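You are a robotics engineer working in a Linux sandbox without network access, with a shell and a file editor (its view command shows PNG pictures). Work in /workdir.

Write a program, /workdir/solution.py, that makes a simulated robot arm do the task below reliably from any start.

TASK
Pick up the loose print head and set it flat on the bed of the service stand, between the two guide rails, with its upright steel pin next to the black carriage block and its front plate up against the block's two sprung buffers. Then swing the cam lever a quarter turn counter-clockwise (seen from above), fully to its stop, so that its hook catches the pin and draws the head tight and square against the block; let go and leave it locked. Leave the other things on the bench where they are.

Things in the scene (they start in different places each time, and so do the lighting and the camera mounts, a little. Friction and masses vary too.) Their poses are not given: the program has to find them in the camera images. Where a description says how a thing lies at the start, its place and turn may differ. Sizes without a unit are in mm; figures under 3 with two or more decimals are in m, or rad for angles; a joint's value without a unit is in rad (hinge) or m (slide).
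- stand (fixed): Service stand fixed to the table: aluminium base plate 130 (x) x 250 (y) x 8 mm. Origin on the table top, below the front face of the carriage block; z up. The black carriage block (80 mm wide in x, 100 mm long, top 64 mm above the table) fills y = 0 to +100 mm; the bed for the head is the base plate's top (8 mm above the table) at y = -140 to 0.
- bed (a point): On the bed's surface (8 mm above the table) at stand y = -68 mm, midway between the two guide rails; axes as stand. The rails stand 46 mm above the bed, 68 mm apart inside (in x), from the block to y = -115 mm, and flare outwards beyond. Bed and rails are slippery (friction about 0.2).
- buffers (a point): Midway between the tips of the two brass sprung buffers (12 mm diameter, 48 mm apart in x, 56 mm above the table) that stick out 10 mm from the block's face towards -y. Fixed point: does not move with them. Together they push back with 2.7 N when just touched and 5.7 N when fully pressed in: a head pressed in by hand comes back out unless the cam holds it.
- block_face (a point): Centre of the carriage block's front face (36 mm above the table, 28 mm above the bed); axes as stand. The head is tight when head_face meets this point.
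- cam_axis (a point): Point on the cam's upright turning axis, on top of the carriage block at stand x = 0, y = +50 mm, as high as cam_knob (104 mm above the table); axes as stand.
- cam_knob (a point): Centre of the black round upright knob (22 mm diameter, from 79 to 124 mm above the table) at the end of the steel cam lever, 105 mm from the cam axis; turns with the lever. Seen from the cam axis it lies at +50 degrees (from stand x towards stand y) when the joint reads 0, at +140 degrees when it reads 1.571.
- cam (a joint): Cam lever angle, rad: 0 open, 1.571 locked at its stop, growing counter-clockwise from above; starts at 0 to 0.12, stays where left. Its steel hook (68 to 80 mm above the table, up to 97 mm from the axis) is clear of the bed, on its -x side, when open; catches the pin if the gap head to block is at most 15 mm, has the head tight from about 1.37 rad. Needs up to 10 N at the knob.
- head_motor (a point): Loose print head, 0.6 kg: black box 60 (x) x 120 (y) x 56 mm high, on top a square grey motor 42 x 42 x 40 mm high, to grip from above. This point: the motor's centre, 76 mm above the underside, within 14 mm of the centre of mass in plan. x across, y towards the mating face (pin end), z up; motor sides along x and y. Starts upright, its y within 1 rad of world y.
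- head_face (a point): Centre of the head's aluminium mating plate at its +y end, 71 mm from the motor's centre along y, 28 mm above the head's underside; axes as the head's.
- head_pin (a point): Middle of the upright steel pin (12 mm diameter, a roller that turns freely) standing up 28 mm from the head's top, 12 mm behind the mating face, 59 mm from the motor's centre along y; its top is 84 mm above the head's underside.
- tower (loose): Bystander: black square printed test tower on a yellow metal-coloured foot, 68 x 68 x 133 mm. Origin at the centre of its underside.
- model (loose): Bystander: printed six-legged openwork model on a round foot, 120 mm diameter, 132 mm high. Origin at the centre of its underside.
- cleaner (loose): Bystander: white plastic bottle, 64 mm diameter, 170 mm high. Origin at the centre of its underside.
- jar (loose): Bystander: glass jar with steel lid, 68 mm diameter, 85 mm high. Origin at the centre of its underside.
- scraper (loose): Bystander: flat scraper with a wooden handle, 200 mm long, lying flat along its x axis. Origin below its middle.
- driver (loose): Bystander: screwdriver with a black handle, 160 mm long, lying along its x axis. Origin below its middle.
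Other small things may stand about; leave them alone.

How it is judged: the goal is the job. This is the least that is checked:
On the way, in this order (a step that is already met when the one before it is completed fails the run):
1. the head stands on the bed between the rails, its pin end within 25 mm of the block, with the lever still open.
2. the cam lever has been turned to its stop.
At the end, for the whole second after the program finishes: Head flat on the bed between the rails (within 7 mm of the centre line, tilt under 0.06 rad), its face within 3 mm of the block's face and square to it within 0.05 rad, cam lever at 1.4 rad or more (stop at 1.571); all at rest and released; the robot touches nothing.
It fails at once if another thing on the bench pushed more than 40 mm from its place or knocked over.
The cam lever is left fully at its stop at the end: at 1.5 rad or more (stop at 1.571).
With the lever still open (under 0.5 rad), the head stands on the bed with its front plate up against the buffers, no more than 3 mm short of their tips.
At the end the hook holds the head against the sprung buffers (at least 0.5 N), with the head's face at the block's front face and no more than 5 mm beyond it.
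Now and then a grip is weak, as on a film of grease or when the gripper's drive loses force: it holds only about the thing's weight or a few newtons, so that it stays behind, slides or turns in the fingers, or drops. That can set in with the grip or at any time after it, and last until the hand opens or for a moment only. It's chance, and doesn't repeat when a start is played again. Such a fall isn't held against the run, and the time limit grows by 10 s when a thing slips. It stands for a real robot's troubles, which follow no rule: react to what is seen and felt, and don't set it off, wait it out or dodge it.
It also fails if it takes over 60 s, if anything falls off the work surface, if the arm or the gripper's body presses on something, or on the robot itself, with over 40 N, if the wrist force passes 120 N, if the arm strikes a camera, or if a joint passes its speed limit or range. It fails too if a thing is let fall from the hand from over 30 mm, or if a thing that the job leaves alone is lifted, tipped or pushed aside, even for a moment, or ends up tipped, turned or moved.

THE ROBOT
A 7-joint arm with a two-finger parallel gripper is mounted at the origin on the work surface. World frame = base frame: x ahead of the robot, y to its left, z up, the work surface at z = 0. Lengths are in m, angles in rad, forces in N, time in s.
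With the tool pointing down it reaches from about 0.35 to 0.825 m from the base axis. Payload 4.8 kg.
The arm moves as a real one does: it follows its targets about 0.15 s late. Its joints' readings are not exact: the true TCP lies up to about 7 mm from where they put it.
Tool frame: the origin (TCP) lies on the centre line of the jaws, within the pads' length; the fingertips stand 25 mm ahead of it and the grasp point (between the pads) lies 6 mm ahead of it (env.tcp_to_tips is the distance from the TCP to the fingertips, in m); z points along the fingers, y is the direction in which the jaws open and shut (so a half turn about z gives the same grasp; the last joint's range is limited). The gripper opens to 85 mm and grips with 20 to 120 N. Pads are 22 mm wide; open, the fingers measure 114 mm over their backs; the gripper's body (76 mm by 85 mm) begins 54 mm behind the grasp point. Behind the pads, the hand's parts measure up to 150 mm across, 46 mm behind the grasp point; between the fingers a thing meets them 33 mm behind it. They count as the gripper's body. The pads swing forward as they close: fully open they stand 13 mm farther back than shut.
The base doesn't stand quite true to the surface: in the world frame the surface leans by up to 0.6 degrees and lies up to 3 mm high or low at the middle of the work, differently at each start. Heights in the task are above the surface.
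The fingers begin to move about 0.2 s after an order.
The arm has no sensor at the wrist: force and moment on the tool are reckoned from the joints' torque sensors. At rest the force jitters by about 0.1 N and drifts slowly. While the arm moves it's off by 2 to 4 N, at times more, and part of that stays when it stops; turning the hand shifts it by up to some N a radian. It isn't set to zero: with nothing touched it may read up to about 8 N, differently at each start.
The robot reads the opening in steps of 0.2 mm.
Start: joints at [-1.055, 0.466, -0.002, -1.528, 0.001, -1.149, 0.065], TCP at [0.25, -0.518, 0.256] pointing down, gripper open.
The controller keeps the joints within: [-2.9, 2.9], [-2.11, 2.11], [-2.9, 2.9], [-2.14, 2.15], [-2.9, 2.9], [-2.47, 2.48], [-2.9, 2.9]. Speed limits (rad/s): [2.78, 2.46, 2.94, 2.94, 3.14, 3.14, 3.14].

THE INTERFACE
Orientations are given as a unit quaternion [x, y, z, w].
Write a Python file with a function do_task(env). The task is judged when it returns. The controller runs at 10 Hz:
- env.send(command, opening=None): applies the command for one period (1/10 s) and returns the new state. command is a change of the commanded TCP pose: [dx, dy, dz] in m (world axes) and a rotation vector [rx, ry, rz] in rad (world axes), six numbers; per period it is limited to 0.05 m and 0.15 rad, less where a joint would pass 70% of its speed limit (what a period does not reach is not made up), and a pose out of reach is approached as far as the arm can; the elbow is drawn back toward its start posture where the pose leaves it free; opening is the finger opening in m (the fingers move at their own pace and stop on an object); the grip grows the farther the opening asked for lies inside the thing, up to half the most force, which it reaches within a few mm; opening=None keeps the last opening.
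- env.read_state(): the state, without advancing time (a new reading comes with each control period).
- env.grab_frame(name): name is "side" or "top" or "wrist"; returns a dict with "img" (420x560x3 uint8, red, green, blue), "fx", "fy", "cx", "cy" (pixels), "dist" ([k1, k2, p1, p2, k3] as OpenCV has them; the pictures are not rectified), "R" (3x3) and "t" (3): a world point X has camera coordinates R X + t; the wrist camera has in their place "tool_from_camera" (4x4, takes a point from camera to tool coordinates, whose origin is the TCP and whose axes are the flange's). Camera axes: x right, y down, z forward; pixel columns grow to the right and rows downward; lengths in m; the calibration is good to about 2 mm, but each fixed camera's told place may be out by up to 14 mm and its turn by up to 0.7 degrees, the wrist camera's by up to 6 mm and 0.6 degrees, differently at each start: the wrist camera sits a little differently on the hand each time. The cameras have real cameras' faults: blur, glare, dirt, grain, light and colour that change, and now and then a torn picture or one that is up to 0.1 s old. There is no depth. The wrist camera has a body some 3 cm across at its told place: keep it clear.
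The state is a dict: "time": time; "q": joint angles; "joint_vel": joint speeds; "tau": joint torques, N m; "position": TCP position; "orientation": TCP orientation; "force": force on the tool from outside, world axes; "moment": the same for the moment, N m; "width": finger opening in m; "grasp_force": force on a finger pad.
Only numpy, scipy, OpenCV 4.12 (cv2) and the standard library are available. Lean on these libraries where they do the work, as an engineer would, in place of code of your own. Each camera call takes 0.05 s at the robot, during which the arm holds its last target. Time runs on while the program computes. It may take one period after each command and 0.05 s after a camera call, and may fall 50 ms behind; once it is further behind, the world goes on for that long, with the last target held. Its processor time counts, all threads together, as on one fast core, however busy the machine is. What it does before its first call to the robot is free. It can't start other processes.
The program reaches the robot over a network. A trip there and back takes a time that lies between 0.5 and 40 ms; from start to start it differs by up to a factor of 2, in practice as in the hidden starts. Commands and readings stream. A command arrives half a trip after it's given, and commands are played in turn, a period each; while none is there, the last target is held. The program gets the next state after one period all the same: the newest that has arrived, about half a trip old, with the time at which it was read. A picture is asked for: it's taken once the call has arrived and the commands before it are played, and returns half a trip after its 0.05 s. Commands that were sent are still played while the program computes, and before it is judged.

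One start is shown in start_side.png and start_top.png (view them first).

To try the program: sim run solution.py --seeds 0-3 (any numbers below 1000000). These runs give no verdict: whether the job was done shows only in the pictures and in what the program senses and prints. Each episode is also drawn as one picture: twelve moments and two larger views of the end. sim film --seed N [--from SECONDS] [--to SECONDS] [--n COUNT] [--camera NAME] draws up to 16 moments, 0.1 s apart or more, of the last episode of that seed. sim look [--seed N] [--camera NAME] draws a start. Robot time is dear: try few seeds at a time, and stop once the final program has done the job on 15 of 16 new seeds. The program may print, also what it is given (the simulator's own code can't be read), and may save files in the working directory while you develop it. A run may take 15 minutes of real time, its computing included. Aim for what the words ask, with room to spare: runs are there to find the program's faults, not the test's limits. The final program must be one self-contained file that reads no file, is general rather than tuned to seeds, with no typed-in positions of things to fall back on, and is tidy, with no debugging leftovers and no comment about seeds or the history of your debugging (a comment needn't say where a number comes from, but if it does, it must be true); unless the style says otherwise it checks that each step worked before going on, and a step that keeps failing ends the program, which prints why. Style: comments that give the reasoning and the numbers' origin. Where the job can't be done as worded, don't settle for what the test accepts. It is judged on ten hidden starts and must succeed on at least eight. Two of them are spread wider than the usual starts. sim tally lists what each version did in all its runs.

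View /workdir/start_side.png

View /workdir/start_top.png

```bash
cd /workdir; ls -la; sim --help; sim run --help; sim look --help; sim film --help; nproc; python3 -V; pip list 2>/dev/null
```

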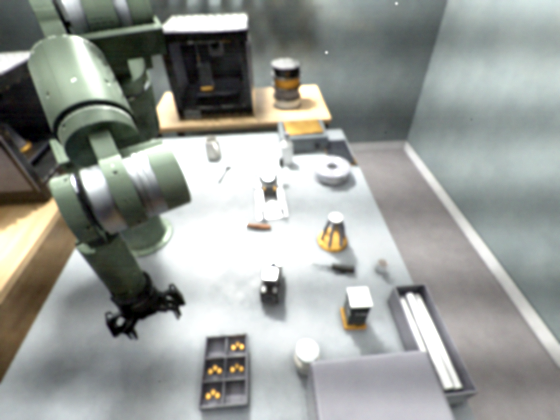

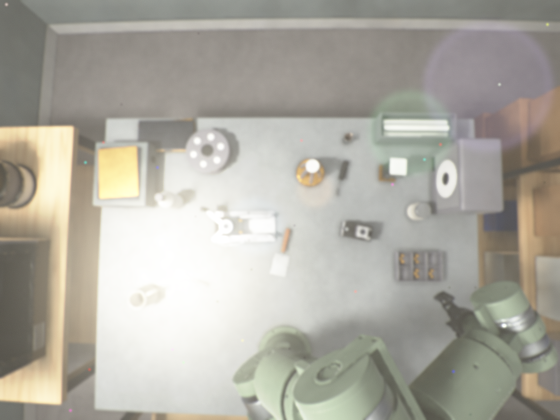

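```text
total 520
drwxr-xr-x  3 agent agent   4096 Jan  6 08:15 .
drwxr-xr-x 23 root  root    4096 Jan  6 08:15 ..
drwxr-xr-x  2 agent agent   4096 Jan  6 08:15 pics
-rw-r--r--  1 agent agent 293197 Jan  1  1970 start_side.png
-rw-r--r--  1 agent agent 222288 Jan  1  1970 start_top.png
usage: sim [-h] {run,look,film,tally} ...

positional arguments:
  {run,look,film,tally}

options:
  -h, --help            show this help message and exit
usage: sim run [-h] [--seeds SEEDS] [--film] program

positional arguments:
  program

options:
  -h, --help     show this help message and exit
  --seeds SEEDS
  --film
usage: sim look [-h] [--seed SEED] [--camera CAMERA]

options:
  -h, --help       show this help message and exit
  --seed SEED
  --camera CAMERA
usage: sim film [-h] [--seed SEED] [--from START] [--to STOP] [--n N]
                [--camera CAMERA]

options:
  -h, --help       show this help message and exit
  --seed SEED
  --from START
  --to STOP
  --n N
  --camera CAMERA
4
Python 3.13.15
```

```bash
cd /workdir; for s in 0 1 2 3; do sim look --seed $s; done; sim look --seed 0 --camera wrist; ls -la pics; sim tally; python3 -c "import cv2,scipy,numpy;print(cv2.__version__,scipy.__version__,numpy.__version__)"; python3 -c "import matplotlib"
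```

```text
picture: /workdir/pics/look_1.png
picture: /workdir/pics/look_2.png
picture: /workdir/pics/look_3.png
picture: /workdir/pics/look_4.png
picture: /workdir/pics/look_5.png
total 1428
drwxr-xr-x 2 agent agent   4096 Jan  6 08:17 .
drwxr-xr-x 3 agent agent   4096 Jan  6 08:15 ..
-rw-r--r-- 1 agent agent 275812 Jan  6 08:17 look_1.png
-rw-r--r-- 1 agent agent 288721 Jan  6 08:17 look_2.png
-rw-r--r-- 1 agent agent 277403 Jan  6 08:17 look_3.png
-rw-r--r-- 1 agent agent 265917 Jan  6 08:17 look_4.png
-rw-r--r-- 1 agent agent 337314 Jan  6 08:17 look_5.png
no runs yet
4.12.0 1.16.1 2.3.5
Traceback (most recent call last):
  File "<string>", line 1, in <module>
    import matplotlib
ModuleNotFoundError: No module named 'matplotlib'
```

View /workdir/pics/look_1.png

View /workdir/pics/look_2.png

View /workdir/pics/look_3.png

View /workdir/pics/look_5.png

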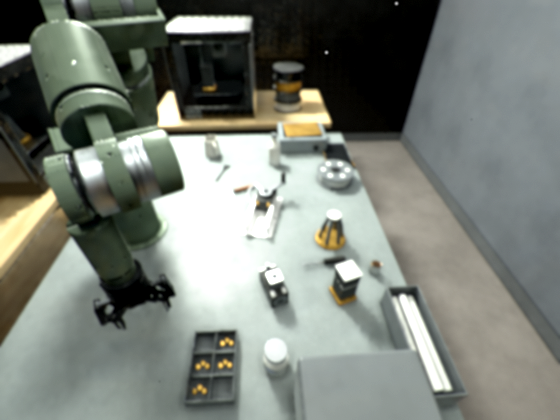

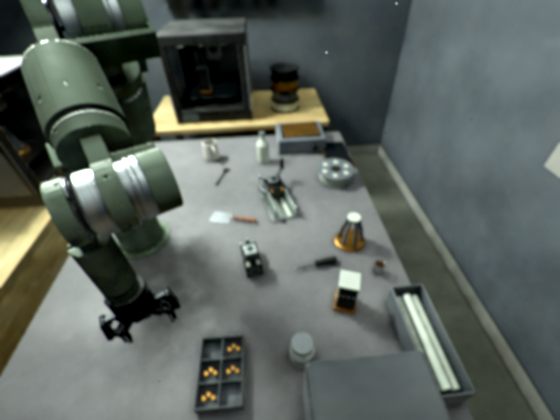

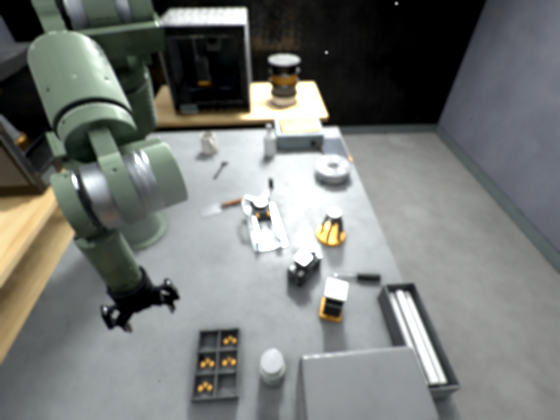

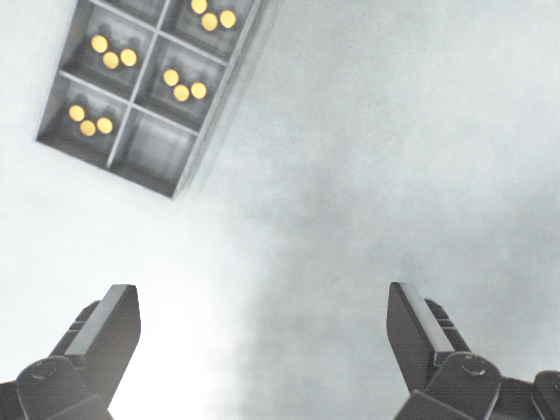

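```bash
mkdir -p /workdir/dev /workdir/data; cd /workdir; cat > dev/probe.py <<'E'
import numpy as np, cv2, pickle, time, os
np.set_printoptions(precision=4, suppress=True)
def do_task(env):
    s=env.read_state(); print(s); print(env.tcp_to_tips, [a for a in dir(env) if not a.startswith('_')])
    for n in ('side','top','wrist'):
        f=env.grab_frame(n); print(n,{k:v for k,v in f.items() if k!='img'})
    print(os.getcwd())
E
sim run dev/probe.py --seeds 0
```

```text
seed 0: ran (1.48 s)
  peaks (forces smoothed over 0.04 s; joint_speed as a share of its limit): {'wrist_N': 0.04, 'joint_speed': 0.0}
  printed:
    {'time': 0.0, 'q': array([-1.0546,  0.4662, -0.0015, -1.5282,  0.0009, -1.1488,  0.0646]), 'joint_vel': array([-0.0034, -0.0014, -0.0025, -0.0002,  0.0015,  0.0052,  0.0009]), 'tau': array([ -2.458 , -99.9205,  -6.8979,  40.976 ,  -2.5205,   0.6735,
             0.1365]), 'position': array([ 0.2499, -0.5174,  0.2556]), 'orientation': array([ 0.847 , -0.5316, -0.0007, -0.0004]), 'force': array([ 2.3696,  3.2309, -5.3273]), 'moment': array([ 0.5021, -0.1577,  0.125 ]), 'grasp_force': 0.0, 'width': 0.08534499999999999}
    0.025 ['Unreachable', 'grab_frame', 'read_state', 'send', 'tcp_to_tips']
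    side {'fx': 292.25, 'fy': 292.25, 'cx': 284.25, 'cy': 210.75, 'dist': array([-0.0207,  0.    ,  0.    ,  0.    ,  0.    ]), 'R': array([[ 0.9982, -0.0601,  0.    ],
           [-0.0396, -0.6576, -0.7523],
           [ 0.0452,  0.751 , -0.6588]]), 't': array([-0.5771,  0.0828,  1.1757])}
    top {'fx': 292.5, 'fy': 292.5, 'cx': 281.25, 'cy': 214.75, 'dist': array([-0.0298,  0.    ,  0.    ,  0.    ,  0.    ]), 'R': array([[-0.013 , -0.9999, -0.0041],
           [-0.9955,  0.0134, -0.0935],
           [ 0.0936,  0.0029, -0.9956]]), 't': array([-0.0037,  0.5902,  1.179 ])}
    wrist {'fx': 428.39124999999996, 'fy': 428.39124999999996, 'cx': 276.79625000000004, 'cy': 189.97875, 'dist': array([0., 0., 0., 0., 0.]), 'tool_from_camera': array([[-0.0003, -0.9491, -0.315 ,  0.08  ],
           [ 1.    , -0.0006,  0.0009,  0.0075],
           [-0.001 , -0.315 ,  0.9491, -0.118 ],
           [ 0.    ,  0.    ,  0.    ,  1.    ]])}
    /workdir
1 run
```

```bash
cd /workdir; for s in 0 1 2 3 4 5 6 7 8 9 10 11; do sim look --seed $s --camera top; done | awk '{print $2}' > /tmp/l; python3 - <<'E'
import cv2,numpy as np
ims=[cv2.imread(l.strip())[100:350,90:510] for l in open('/tmp/l')]
cv2.imwrite('/tmp/m.png',np.vstack([np.hstack(ims[i:i+3]) for i in range(0,12,3)]))
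E
cat > dev/survey.py <<'E'
import numpy as np, cv2, pickle, time, os
from scipy.spatial.transform import Rotation as Rot
np.set_printoptions(precision=4, suppress=True,linewidth=200)
def down(yaw): return Rot.from_euler('z',yaw)*Rot.from_euler('x',np.pi)
def move(env,p,yaw,v=0.3,w=1.0):
    for it in range(2):
        s=env.read_state(); d=np.array(p)-s['position']
        x=Rot.from_quat(s['orientation']).as_matrix()[:,0]; y0=np.arctan2(x[1],x[0])
        r=np.array([0,0,yaw-y0]) if it==0 else (down(yaw)*Rot.from_quat(s['orientation']).inv()).as_rotvec()
        n=int(max(np.linalg.norm(d)/v,np.linalg.norm(r)/w)*15)+1
        u=np.linspace(0,1,n+1);u=3*u**2-2*u**3
        for k in np.diff(u): s=env.send(np.r_[d*k,r*k])
        for k in range(5): s=env.send(np.zeros(6))
        print(it,round(s['time'],2),s['position']-p,s['q'],s['force'])
def do_task(env):
    out={'top':env.grab_frame('top'),'side':env.grab_frame('side'),'w':[]}
    for p,y in [((.55,-.15,.42),1.57),((.55,-.25,.22),1.57),((.55,.10,.25),1.57),((.55,.15,.42),1.57)]:
        move(env,p,y); out['w'].append((env.grab_frame('wrist'),env.read_state()))
    pickle.dump(out,open('data/survey_%d.pkl'%time.time(),'wb'))
E
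sim run dev/survey.py --seeds 0; ls data
```

View /tmp/m.png

```text
seed 0: ran (14.07 s)
  peaks (forces smoothed over 0.04 s; joint_speed as a share of its limit): {'wrist_N': 1.15, 'joint_speed': 0.21}
  printed:
    0 4.72 [-0.0001 -0.0013  0.0013] [-0.4182  0.3018  0.3045 -1.3334 -0.0924 -1.5191 -1.6921] [-4.3379 -8.9203 -6.3007]
    1 5.32 [-0.      0.0009 -0.0005] [-0.38    0.3132  0.2539 -1.3202 -0.0748 -1.5192 -1.7038] [-4.3879 -9.7217 -5.852 ]
    0 7.08 [-0.0015 -0.0019 -0.0007] [-0.4381  0.532   0.1011 -1.5127 -0.0543 -1.1026 -1.8922] [-3.6175 -7.303  -5.861 ]
    1 7.68 [0.0003 0.0024 0.0006] [-0.4179  0.532   0.0849 -1.5109 -0.0485 -1.1003 -1.8966] [-3.7673 -8.9905 -6.7189]
    0 10.05 [ 0.001  -0.0013 -0.0012] [ 0.1915  0.4223  0.0751 -1.6096 -0.038  -1.1103 -1.2911] [ -4.3538 -10.0568  -5.3612]
    1 10.65 [-0.0001  0.0011  0.0007] [ 0.2066  0.4238  0.0567 -1.6024 -0.024  -1.115  -1.3032] [ -3.2974 -10.9569  -5.5742]
    0 12.12 [-0.0008  0.001  -0.0019] [ 0.263   0.3477  0.1003 -1.2771 -0.03   -1.5213 -1.2123] [-2.3087 -9.6472 -7.1845]
    1 12.72 [ 0.0007 -0.0009  0.0026] [ 0.2702  0.3457  0.0897 -1.2702 -0.033  -1.5222 -1.2123] [-3.4339 -7.9193 -7.079 ]
seed 0 drawn, picture: /workdir/pics/film_2_0.png
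1 run
survey_1799223543.pkl
```

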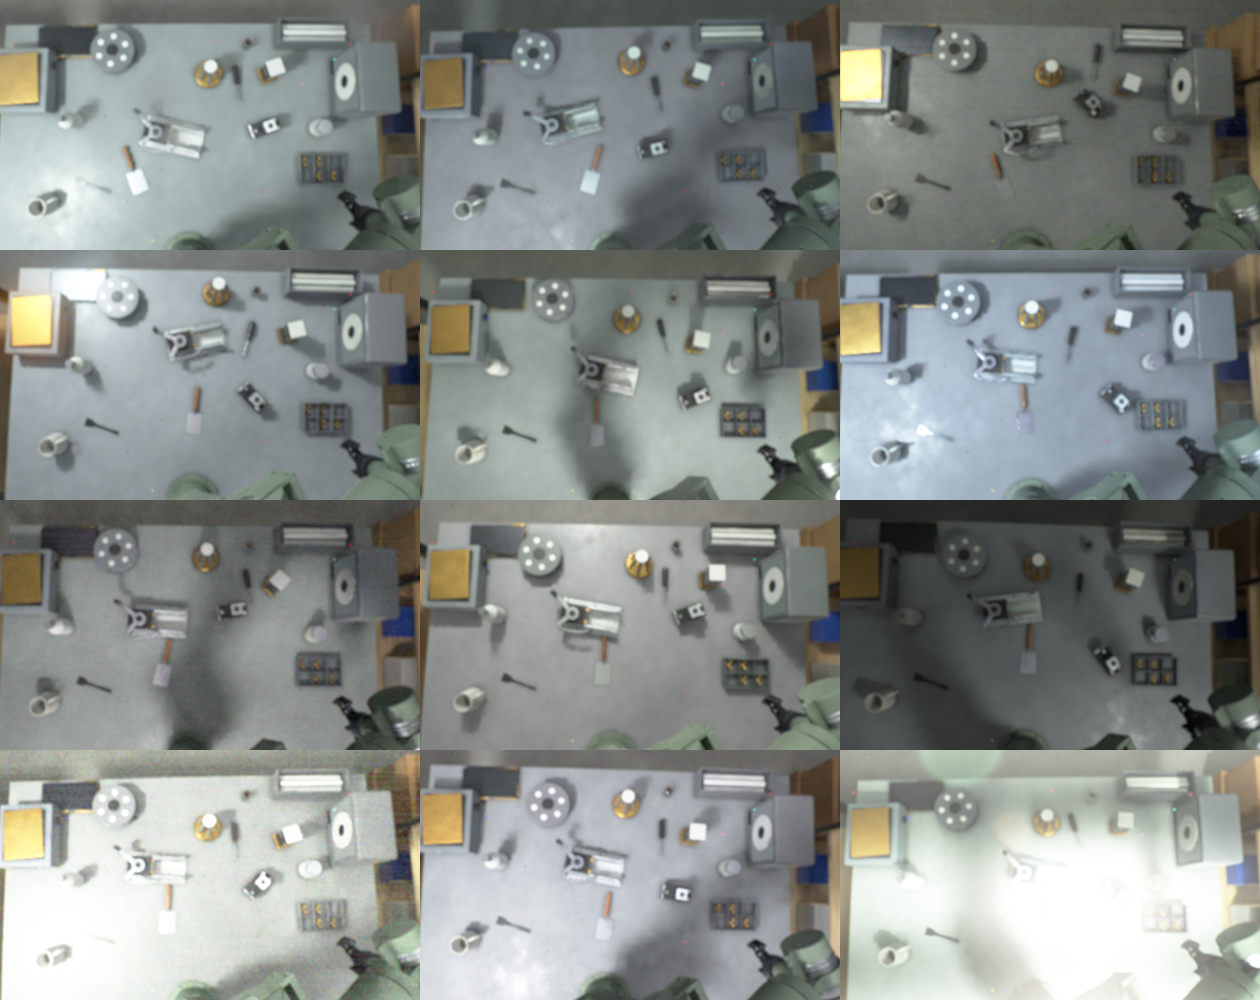

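```bash
cd /workdir; mv data/survey_*.pkl data/s0.pkl; python3 - <<'E'
import cv2,numpy as np,pickle
d=pickle.load(open('data/s0.pkl','rb'))
ims=[cv2.resize(f['img'][...,::-1],None,fx=1.6,fy=1.6,interpolation=cv2.INTER_CUBIC) for f,s in d['w']]
cv2.imwrite('/tmp/m.png',np.vstack([np.hstack(ims[i:i+2]) for i in range(0,4,2)]))
E
```

View /tmp/m.png

View /workdir/pics/film_2_0.png

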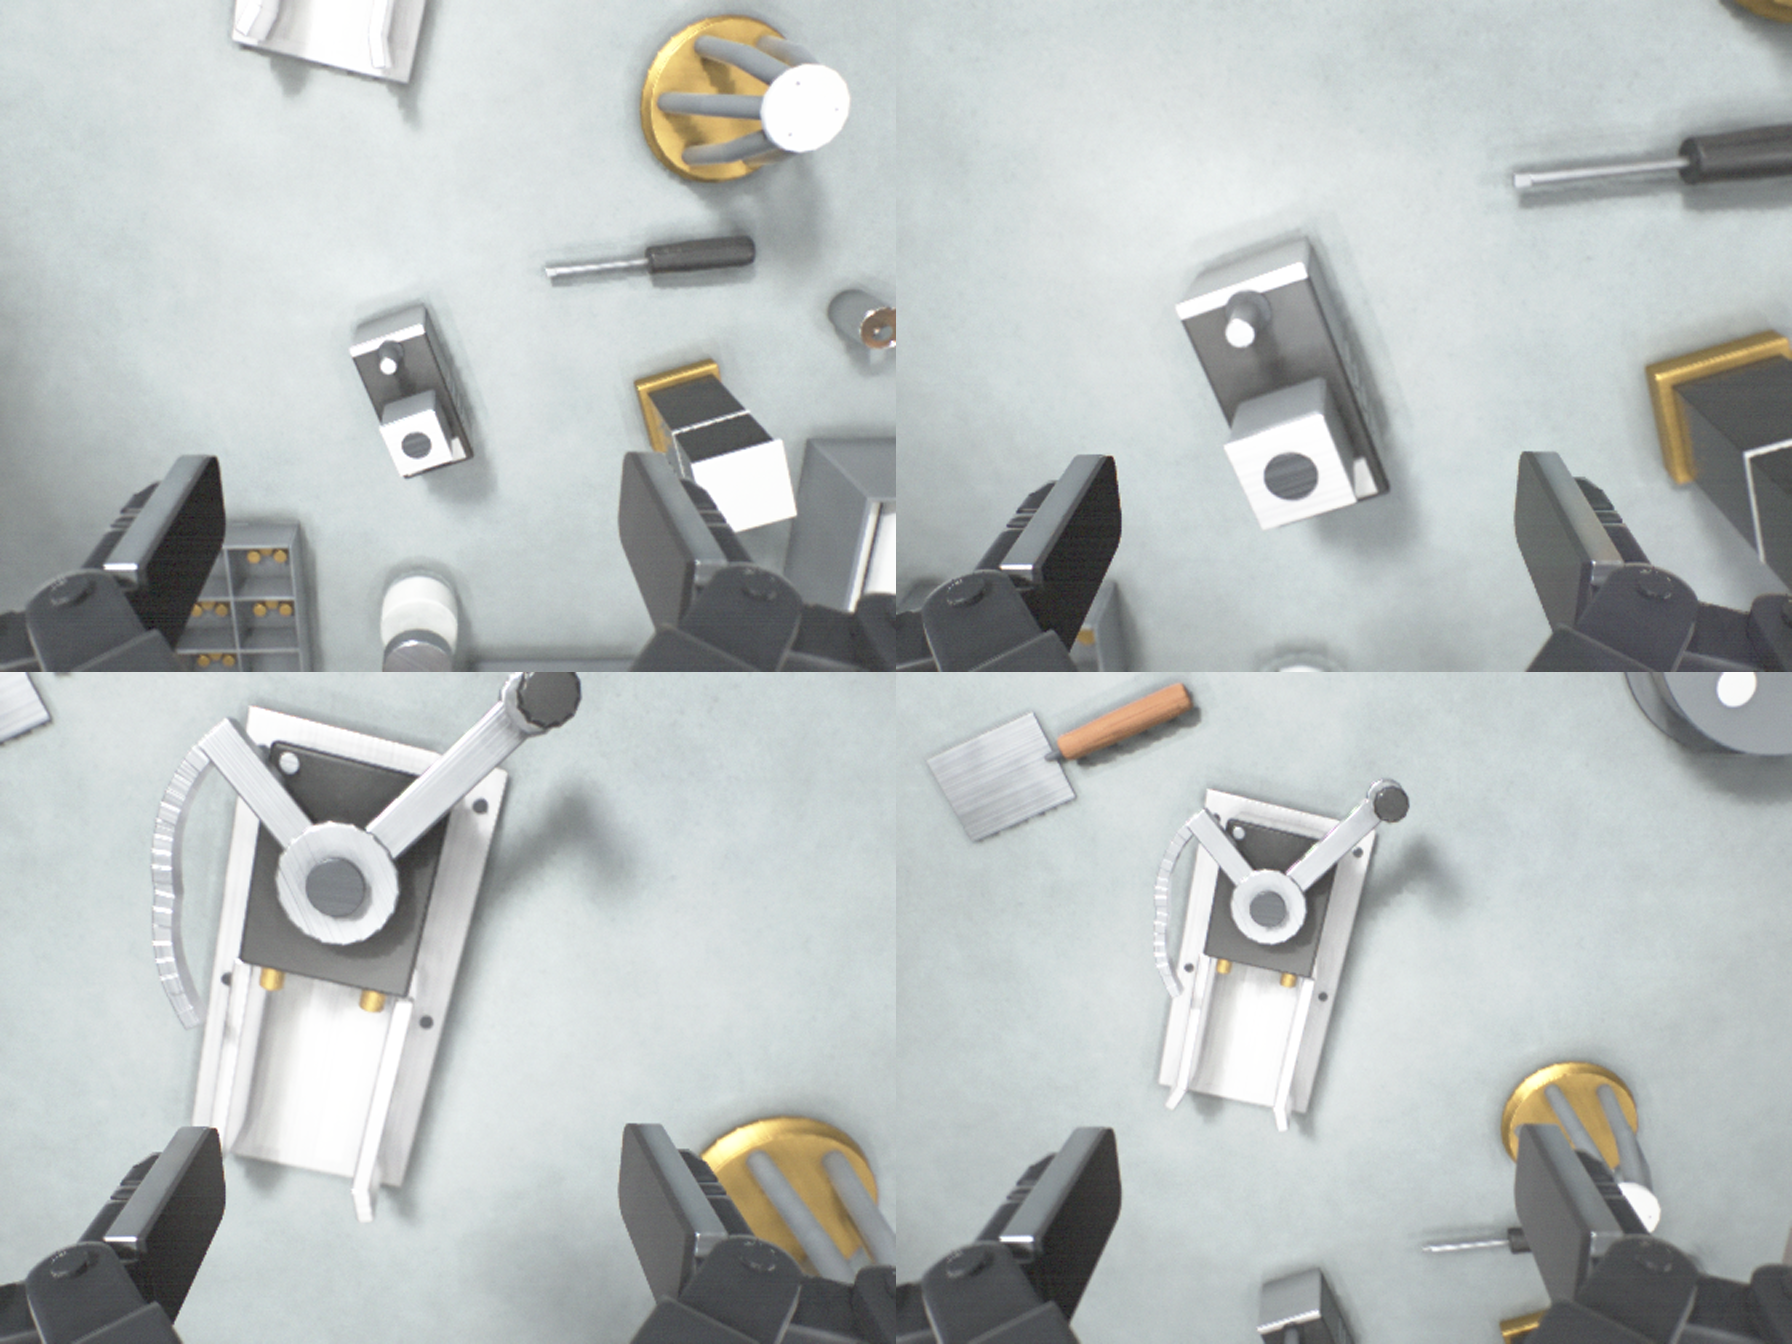

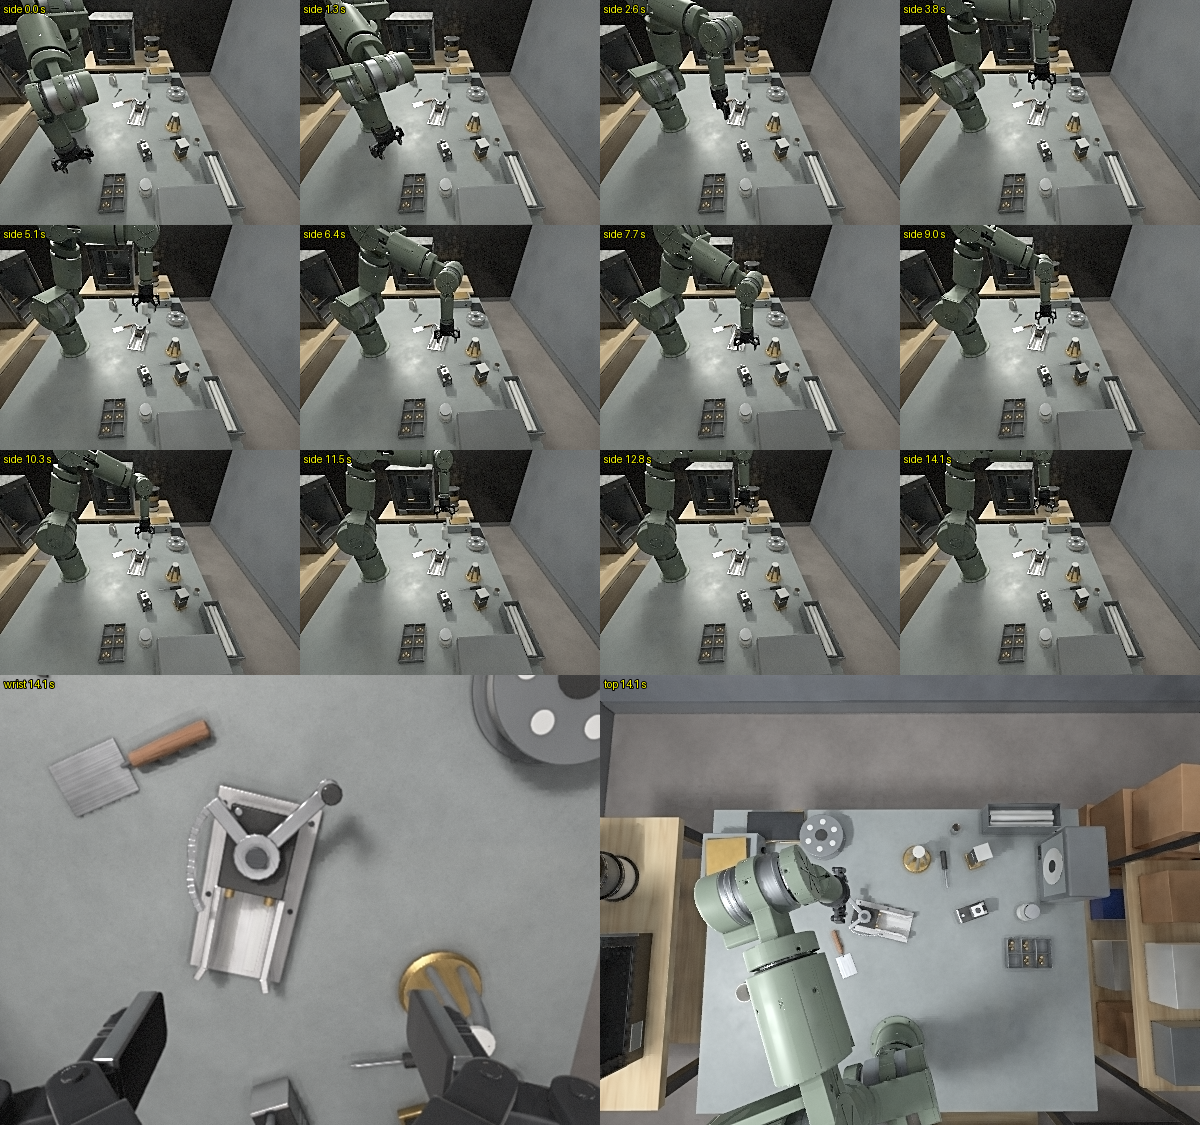

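```bash
cd /workdir; sed -i 's/for p,y in \[.*\]:/for p,y in [((.55,-.10,.42),1.57),((.57,.20,.40),1.57),((.60,.12,.24),1.57),((.50,-.27,.22),1.57)]:/; s/for it in range(2)/for it in range(1)/; s/v=0.3,w=1.0/v=0.45,w=1.4/' dev/survey.py
sim run dev/survey.py --seeds 8; mv data/survey_*.pkl data/s8.pkl; sim run dev/survey.py --seeds 11; mv data/survey_*.pkl data/s11.pkl
python3 - <<'E'
import cv2,numpy as np,pickle
rows=[]
for n in ('s8','s11'):
    d=pickle.load(open(f'data/{n}.pkl','rb'))
    ims=[f['img'][...,::-1] for f,s in d['w']]
    print({k:v for k,v in d['w'][0][0].items() if k!='img'})
    rows.append(np.vstack([np.hstack(ims[i:i+2]) for i in range(0,4,2)]))
cv2.imwrite('/tmp/m.png',np.vstack(rows))
d=pickle.load(open('data/s0.pkl','rb'))
a=cv2.resize(d['w'][2][0]['img'][0:360,80:380,::-1],None,fx=3.5,fy=3.5,interpolation=cv2.INTER_CUBIC)
b=cv2.resize(d['w'][1][0]['img'][130:340,160:320,::-1],None,fx=6,fy=6,interpolation=cv2.INTER_CUBIC)
cv2.imwrite('/tmp/m2.png',np.hstack([a,b]))
E
```

View /tmp/m.png

View /tmp/m2.png

```text
seed 8: ran (9.83 s, 0.05 s of it while the program computed)
  peaks (forces smoothed over 0.04 s; joint_speed as a share of its limit): {'wrist_N': 1.52, 'joint_speed': 0.26}
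  printed:
    0 3.52 [-0.0001 -0.0023  0.0011] [-0.3788  0.2664  0.3588 -1.3836 -0.0988 -1.508  -1.5957] [7.8471 7.4687 3.0155]
    0 5.18 [ 0.001  -0.0015  0.0015] [ 0.1618  0.372   0.3554 -1.2869 -0.1327 -1.5019 -1.0626] [7.3982 8.7063 2.5814]
    0 6.45 [-0.0006  0.0009 -0.0023] [ 0.1382  0.5109  0.1814 -1.4946 -0.0974 -1.1453 -1.2323] [8.1743 7.3351 2.9435]
    0 8.42 [0.0009 0.0028 0.0005] [-0.4202  0.4859 -0.0055 -1.5952  0.0032 -1.0587 -2.0013] [7.251  7.4072 3.435 ]
seed 8 drawn, picture: /workdir/pics/film_3_8.png
1 run
seed 11: ran (9.78 s)
  peaks (forces smoothed over 0.04 s; joint_speed as a share of its limit): {'wrist_N': 1.6, 'joint_speed': 0.26}
  printed:
    0 3.52 [-0.0001 -0.0024  0.0012] [-0.3789  0.2663  0.3588 -1.3835 -0.0988 -1.508  -1.5957] [-1.5541  5.9508 -2.3143]
    0 5.19 [ 0.001  -0.0015  0.0015] [ 0.1617  0.372   0.3554 -1.2869 -0.1327 -1.502  -1.0626] [-1.2218  6.1974 -2.9122]
    0 6.46 [-0.0006  0.0009 -0.0024] [ 0.1381  0.5109  0.1815 -1.4947 -0.0974 -1.1452 -1.2323] [-1.7062  6.3995 -1.5875]
    0 8.42 [0.0008 0.0029 0.0005] [-0.4201  0.4857 -0.0055 -1.5955  0.0033 -1.0584 -2.0014] [-1.3478  5.8367 -2.2342]
seed 11 drawn, picture: /workdir/pics/film_4_11.png
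1 run
{'fx': 428.39124999999996, 'fy': 428.39124999999996, 'cx': 276.79625000000004, 'cy': 189.97875, 'dist': array([0., 0., 0., 0., 0.]), 'tool_from_camera': array([[-3.25859390e-04, -9.49088635e-01, -3.15008979e-01,
         8.00501379e-02],
       [ 9.99999426e-01, -6.30947739e-04,  8.66534427e-04,
         7.47188134e-03],
       [-1.02117218e-03, -3.15008516e-01,  9.49088295e-01,
        -1.18023677e-01],
       [ 0.00000000e+00,  0.00000000e+00,  0.00000000e+00,
         1.00000000e+00]])}
{'fx': 428.39124999999996, 'fy': 428.39124999999996, 'cx': 276.79625000000004, 'cy': 189.97875, 'dist': array([0., 0., 0., 0., 0.]), 'tool_from_camera': array([[-3.25859390e-04, -9.49088635e-01, -3.15008979e-01,
         8.00466768e-02],
       [ 9.99999426e-01, -6.30947739e-04,  8.66534427e-04,
         7.46957898e-03],
       [-1.02117218e-03, -3.15008516e-01,  9.49088295e-01,
        -1.18021278e-01],
       [ 0.00000000e+00,  0.00000000e+00,  0.00000000e+00,
         1.00000000e+00]])}
```

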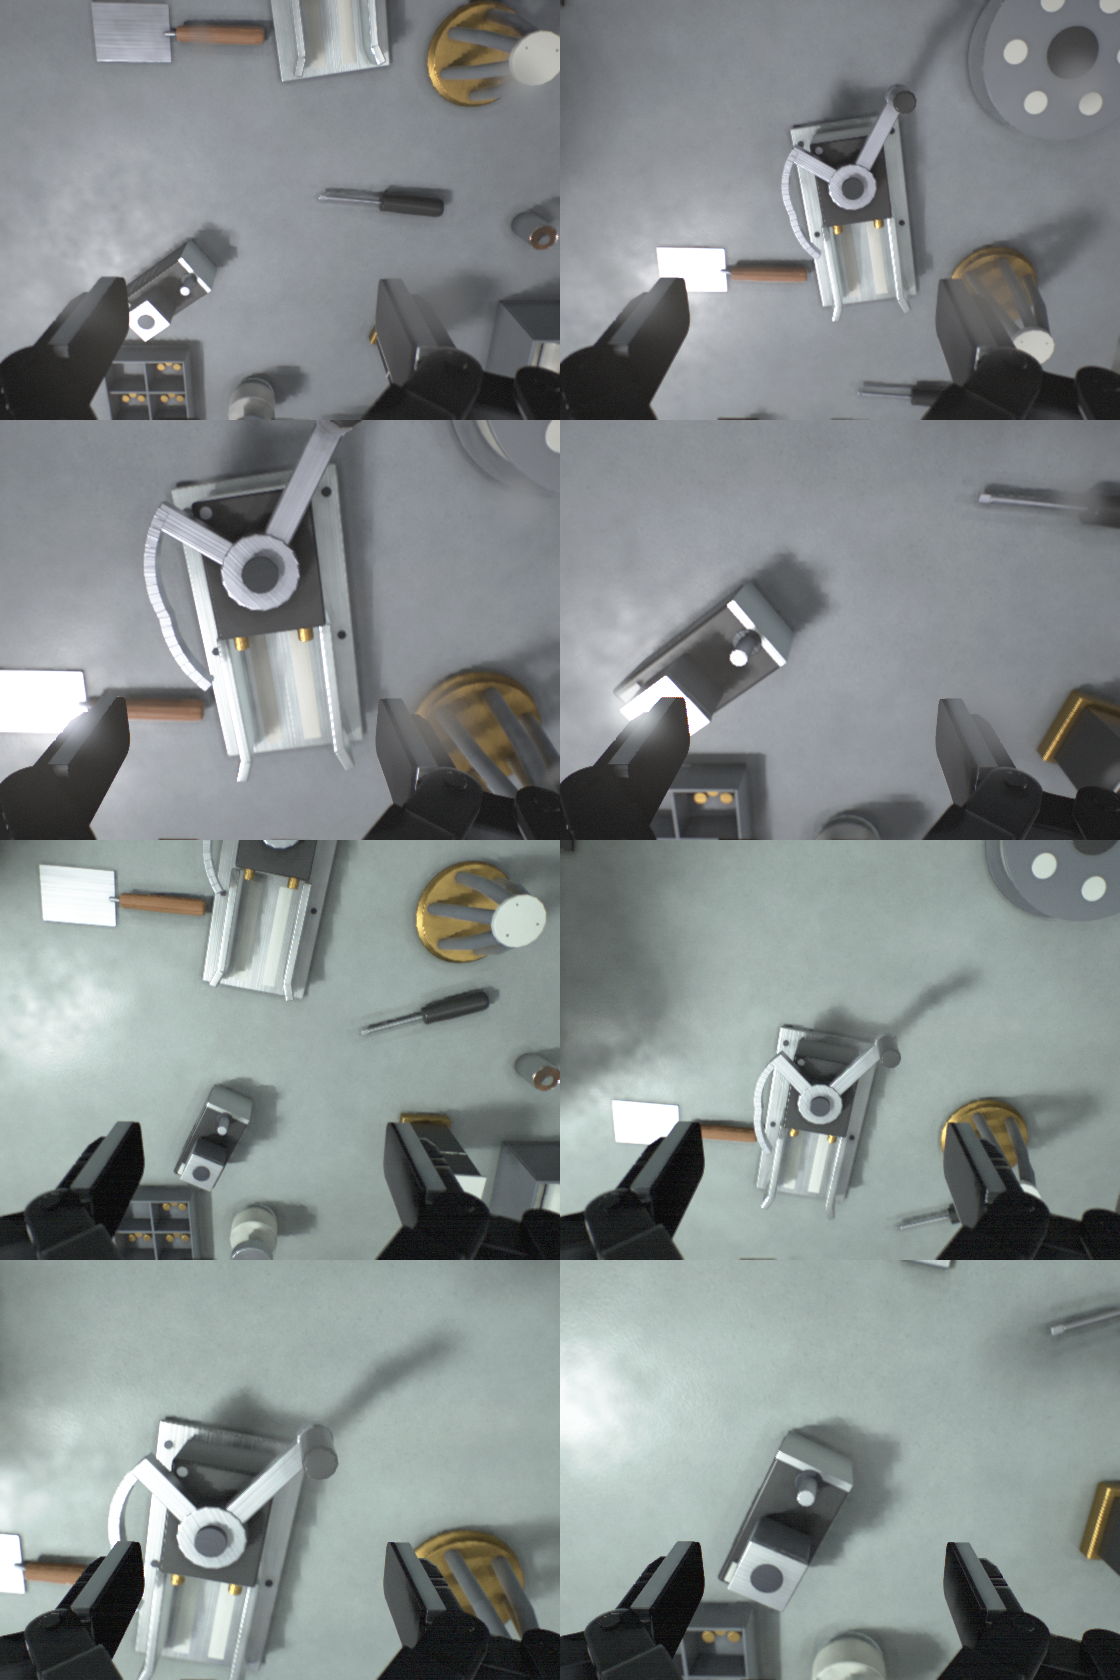

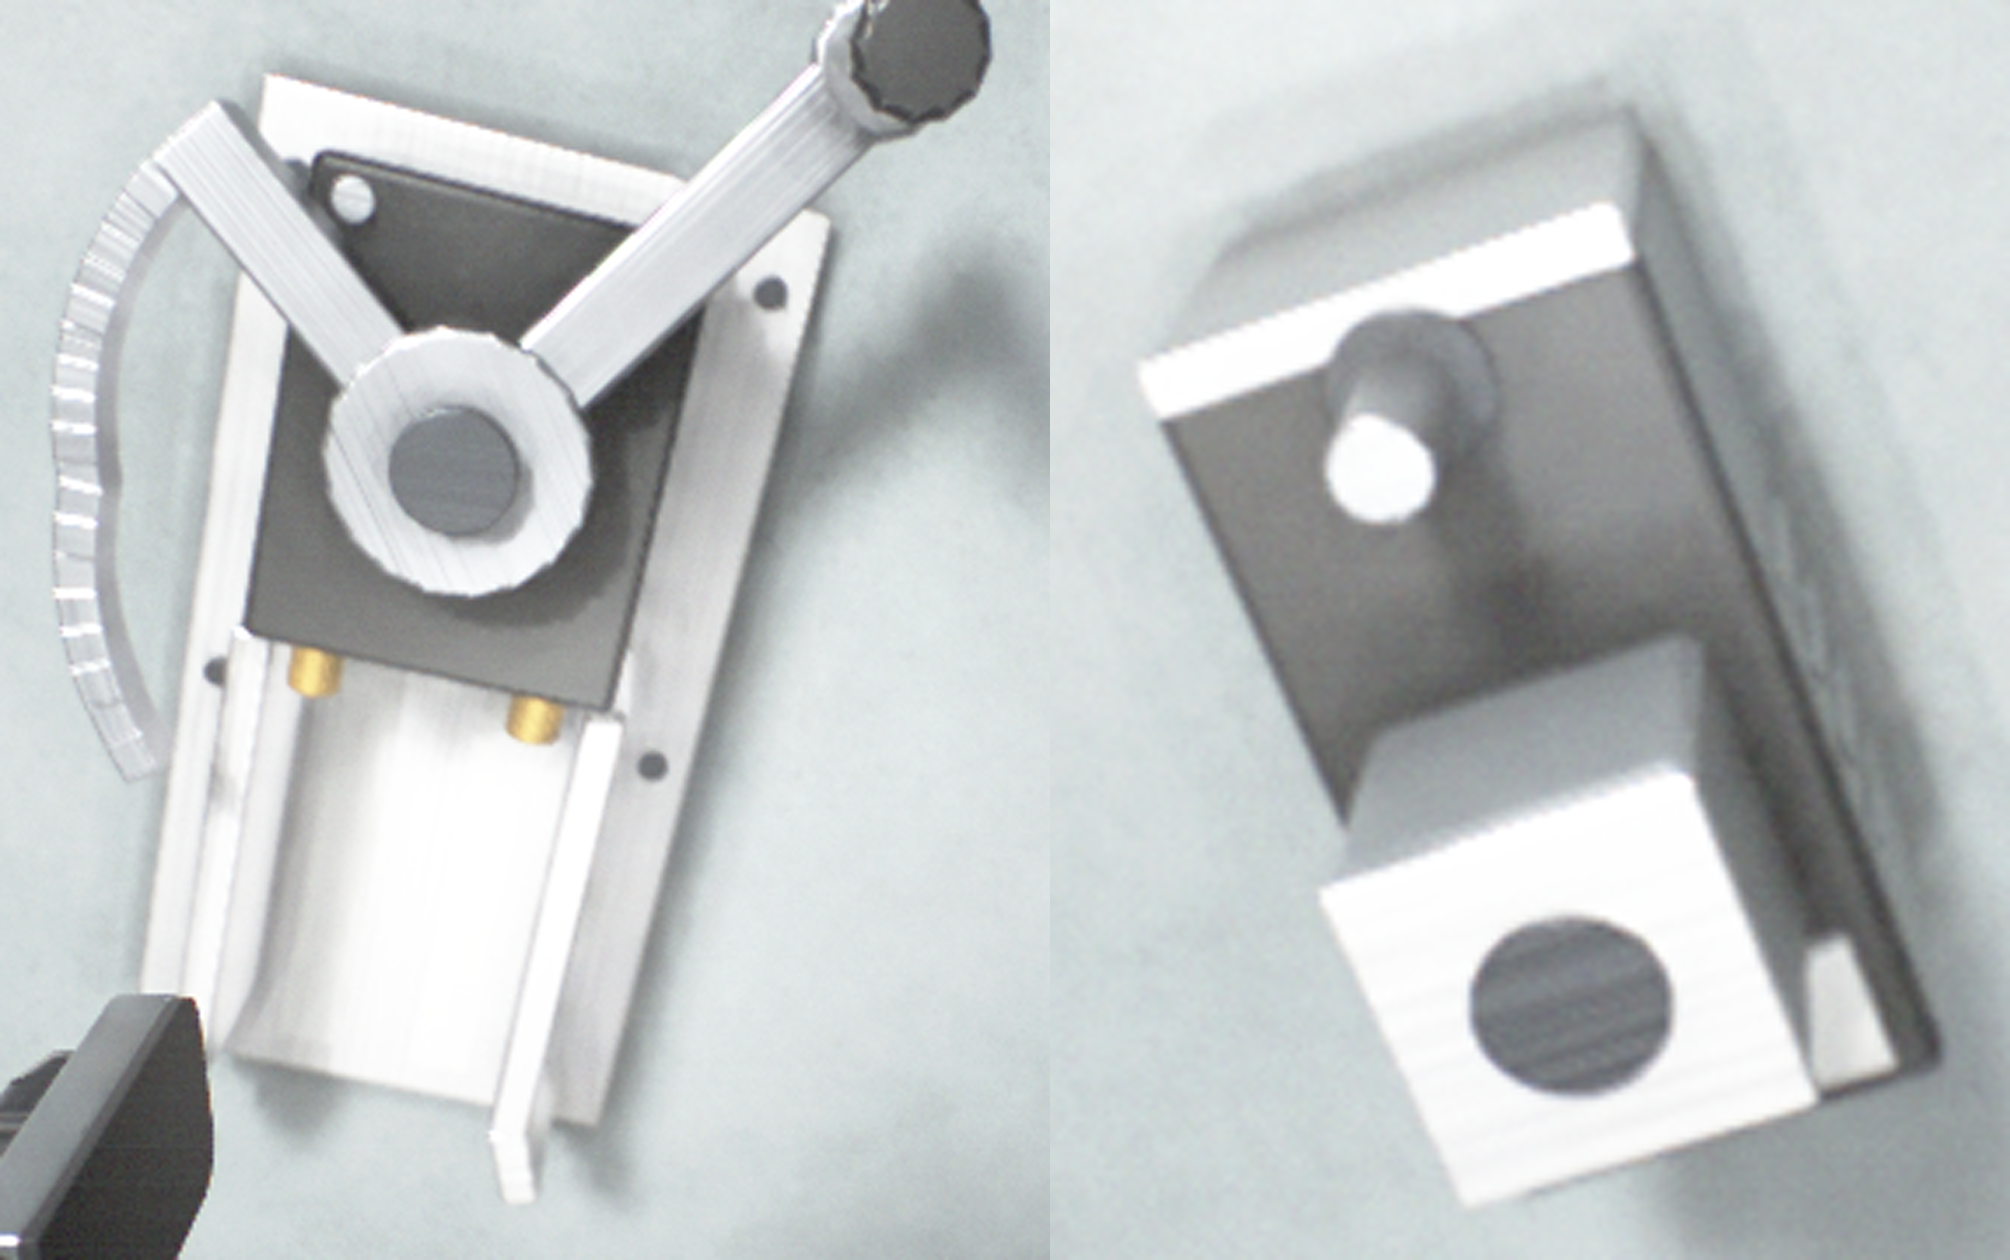

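```bash
cd /workdir; cat > dev/meas.py <<'E'
import cv2,numpy as np,pickle
from scipy.spatial.transform import Rotation as Rot
from scipy.optimize import least_squares
np.set_printoptions(precision=4,suppress=True)
d=pickle.load(open('data/s0.pkl','rb'))
def cam(f,s):
    T=np.eye(4);T[:3,:3]=Rot.from_quat(s['orientation']).as_matrix();T[:3,3]=s['position'];return np.linalg.inv(T@f['tool_from_camera'])
def proj(f,C,P):
    X=P@C[:3,:3].T+C[:3,3];return X[:,:2]/X[:,2:]*f['fx']+[f['cx'],f['cy']]
def pose(p):
    T=np.eye(4);T[:3,:3]=Rot.from_euler('z',p[3]).as_matrix();T[:3,3]=p[:3];return T
def fit(i,P,uv,p0):
    f,s=d['w'][i];C=cam(f,s);P=np.array(P)/1e3
    r=least_squares(lambda p:(proj(f,C@pose(p),P)-uv).ravel(),p0);print(r.x,r.fun.round(1));return f,C@pose(r.x)
def back(f,C,uv,z):
    I=np.linalg.inv(C);r=I[:3,:3]@np.r_[(uv-[f['cx'],f['cy']])/f['fx'],1];return ((I[:3,3]+r*(z/1e3-I[2,3])/r[2])*1e3).round(1)
S=lambda a:(np.array(a)+.5)/3.5-.5+[80,0]
f,C=fit(2,[(-65,110,8),(65,110,8),(65,-140,8),(-40,100,64),(-40,0,64),(40,0,64)],S([(266,74),(830,215),(598,1125),(314,148),(243,630),(612,712)]),[.55,.1,0,0])
for n,p,z in [('bolt',(770,293),10),('bolt',(652,766),10),('bolt',(215,670),10),('stop',(353,200),74),('hubL',(326,460),82),('hubR',(593,460),82),('hubT',(460,328),82),('hubB',(460,597),82),('capL',(388,470),86),('capR',(517,470),86),('capT',(452,405),86),('capB',(452,535),86),
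 ('rail',(584,720),54),('rail',(619,726),54),('rail',(492,1130),54),('rail',(525,1135),54),('rail',(503,1203),54),('rail',(535,1198),54),('lev',(522,343),80),('lev',(582,405),80),('lev',(815,68),80),('lev',(870,140),80),('knob',(922,58),124),('knobR',(990,58),124),
 ('arm',(342,385),80),('arm',(390,335),80),('arm',(213,100),80),('arm',(155,155),80),('hook',(52,420),80),('hook',(95,420),80),('hook',(125,782),80),('hook',(58,620),80),('hook',(85,250),80),('buf',(310,697),56),('buf',(532,742),56)]:
    b=back(f,C,S(p),z);print(n,b,np.hypot(b[0],b[1]-50).round(1),np.degrees(np.arctan2(b[1]-50,b[0])).round(1))
H=lambda a:(np.array(a)-[1050,0]+.5)/6-.5+[160,130]
f,C=fit(1,[(-21,21,96),(21,21,96),(21,-21,96),(-21,-21,96),(0,59,84),(-30,71,56),(30,71,56),(30,-49,56),(30,71,0)],H([(1320,888),(1688,770),(1818,1100),(1465,1205),(1380,468),(1138,365),(1612,202),(1938,1062),(1632,110)]),[.55,-.25,0,0])
for n,p,z in [('pl',(1162,420),56),('pl',(1636,262),56),('disc',(1470,1005),97),('disc',(1673,1005),97),('disc',(1571,915),97),('disc',(1571,1096),97),('col',(1326,380),58),('col',(1500,380),58),('col',(1412,308),58),('lab',(1845,935),56),('lab',(1897,1062),56),('pin',(1325,468),84),('pin',(1436,468),84),('mot',(1380,735),56),('mot',(1700,635),56)]: print(n,back(f,C,H(p),z))
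a=[cv2.resize(pickle.load(open(f'data/{n}.pkl','rb'))['w'][3][0]['img'][265:420,x:x+160,::-1],None,fx=4,fy=4,interpolation=cv2.INTER_CUBIC) for n in('s0','s11') for x in (0,370)]
a=[(255*(i/255.)**.6).astype('uint8') for i in a]
cv2.imwrite('/tmp/m.png',np.vstack([np.hstack(a[:2]),np.hstack(a[2:])]))
E
python3 dev/meas.py
```

View /tmp/m.png

```text
[ 0.5014  0.0792  0.0013 -0.2315] [ 0.7  0.5  0.3  0.2  0.7 -1.1 -0.2 -0.9 -0.7  0.6 -0.5  0.6]
bolt [55.4 90.1 10. ] 68.4 35.9
bolt [ 55.1 -31.3  10. ] 98.2 -55.9
bolt [-57.4 -31.2  10. ] 99.4 -125.3
stop [-28.9  92.5  74. ] 51.4 124.2
hubL [-24.6  44.7  82. ] 25.2 -167.8
hubR [25.2 56.5 82. ] 26.0 14.5
hubT [-4.2 75.  82. ] 25.4 99.5
hubB [ 5.4 23.8 82. ] 26.8 -78.4
capL [-12.1  46.5  86. ] 12.6 -163.9
capR [11.6 52.1 86. ] 11.8 10.3
capT [-2.6 61.3 86. ] 11.6 103.0
capB [ 2.  36.8 86. ] 13.4 -81.4
rail [34.9 -6.4 54. ] 66.3 -58.3
rail [42.8 -6.  54. ] 70.5 -52.6
rail [  35.3 -116.3   54. ] 170.0 -78.0
rail [  43.5 -115.9   54. ] 171.5 -75.3
rail [  42.1 -136.7   54. ] 191.4 -77.3
rail [  49.5 -133.4   54. ] 190.0 -74.9
lev [ 7.4 74.7 80. ] 25.8 73.3
lev [20.9 65.9 80. ] 26.3 37.3
lev [ 48.8 134.1  80. ] 97.2 59.9
lev [ 61.6 124.6  80. ] 96.7 50.5
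knob [ 61.4 135.7 124. ] 105.4 54.4
knobR [ 71.4 138.1 124. ] 113.4 51.0
arm [-24.3  59.2  80. ] 26.0 159.3
arm [-17.   70.5  80. ] 26.6 129.7
arm [-54.9 104.   80. ] 77.0 135.5
arm [-63.9  92.3  80. ] 76.6 146.5
hook [-77.2  39.8  80. ] 77.9 -172.5
hook [-69.2  41.7  80. ] 69.7 -173.2
hook [-55.  -31.8  80. ] 98.6 -123.9
hook [-72.    0.1  80. ] 87.6 -145.3
hook [-74.5  72.7  80. ] 77.9 163.1
buf [-24.9 -14.3  56. ] 69.0 -111.2
buf [ 24.7 -13.4  56. ] 68.0 -68.7
[ 0.5393 -0.3204  0.0007  0.341 ] [-0.7 -0.2 -0.3 -0.2 -0.4 -1.2 -0.9 -0.7  0.   0.5 -0.7  1.6  1.1  1.
  1.3  0.8  1.  -1.6]
pl [-29.1  64.8  56. ]
pl [29.7 64.4 56. ]
disc [-10.5   2.6  97. ]
disc [10.2 -4.8 97. ]
disc [ 3.7  9.2 97. ]
disc [ -4.2 -11.8  97. ]
col [-8.7 63.5 58. ]
col [10.3 56.8 58. ]
col [ 3.9 68.3 58. ]
lab [ 24.  -26.6  56. ]
lab [ 24.4 -46.3  56. ]
pin [-5.3 61.3 84. ]
pin [ 5.7 57.4 84. ]
mot [-20.4  18.5  56. ]
mot [20.8 18.  56. ]
```

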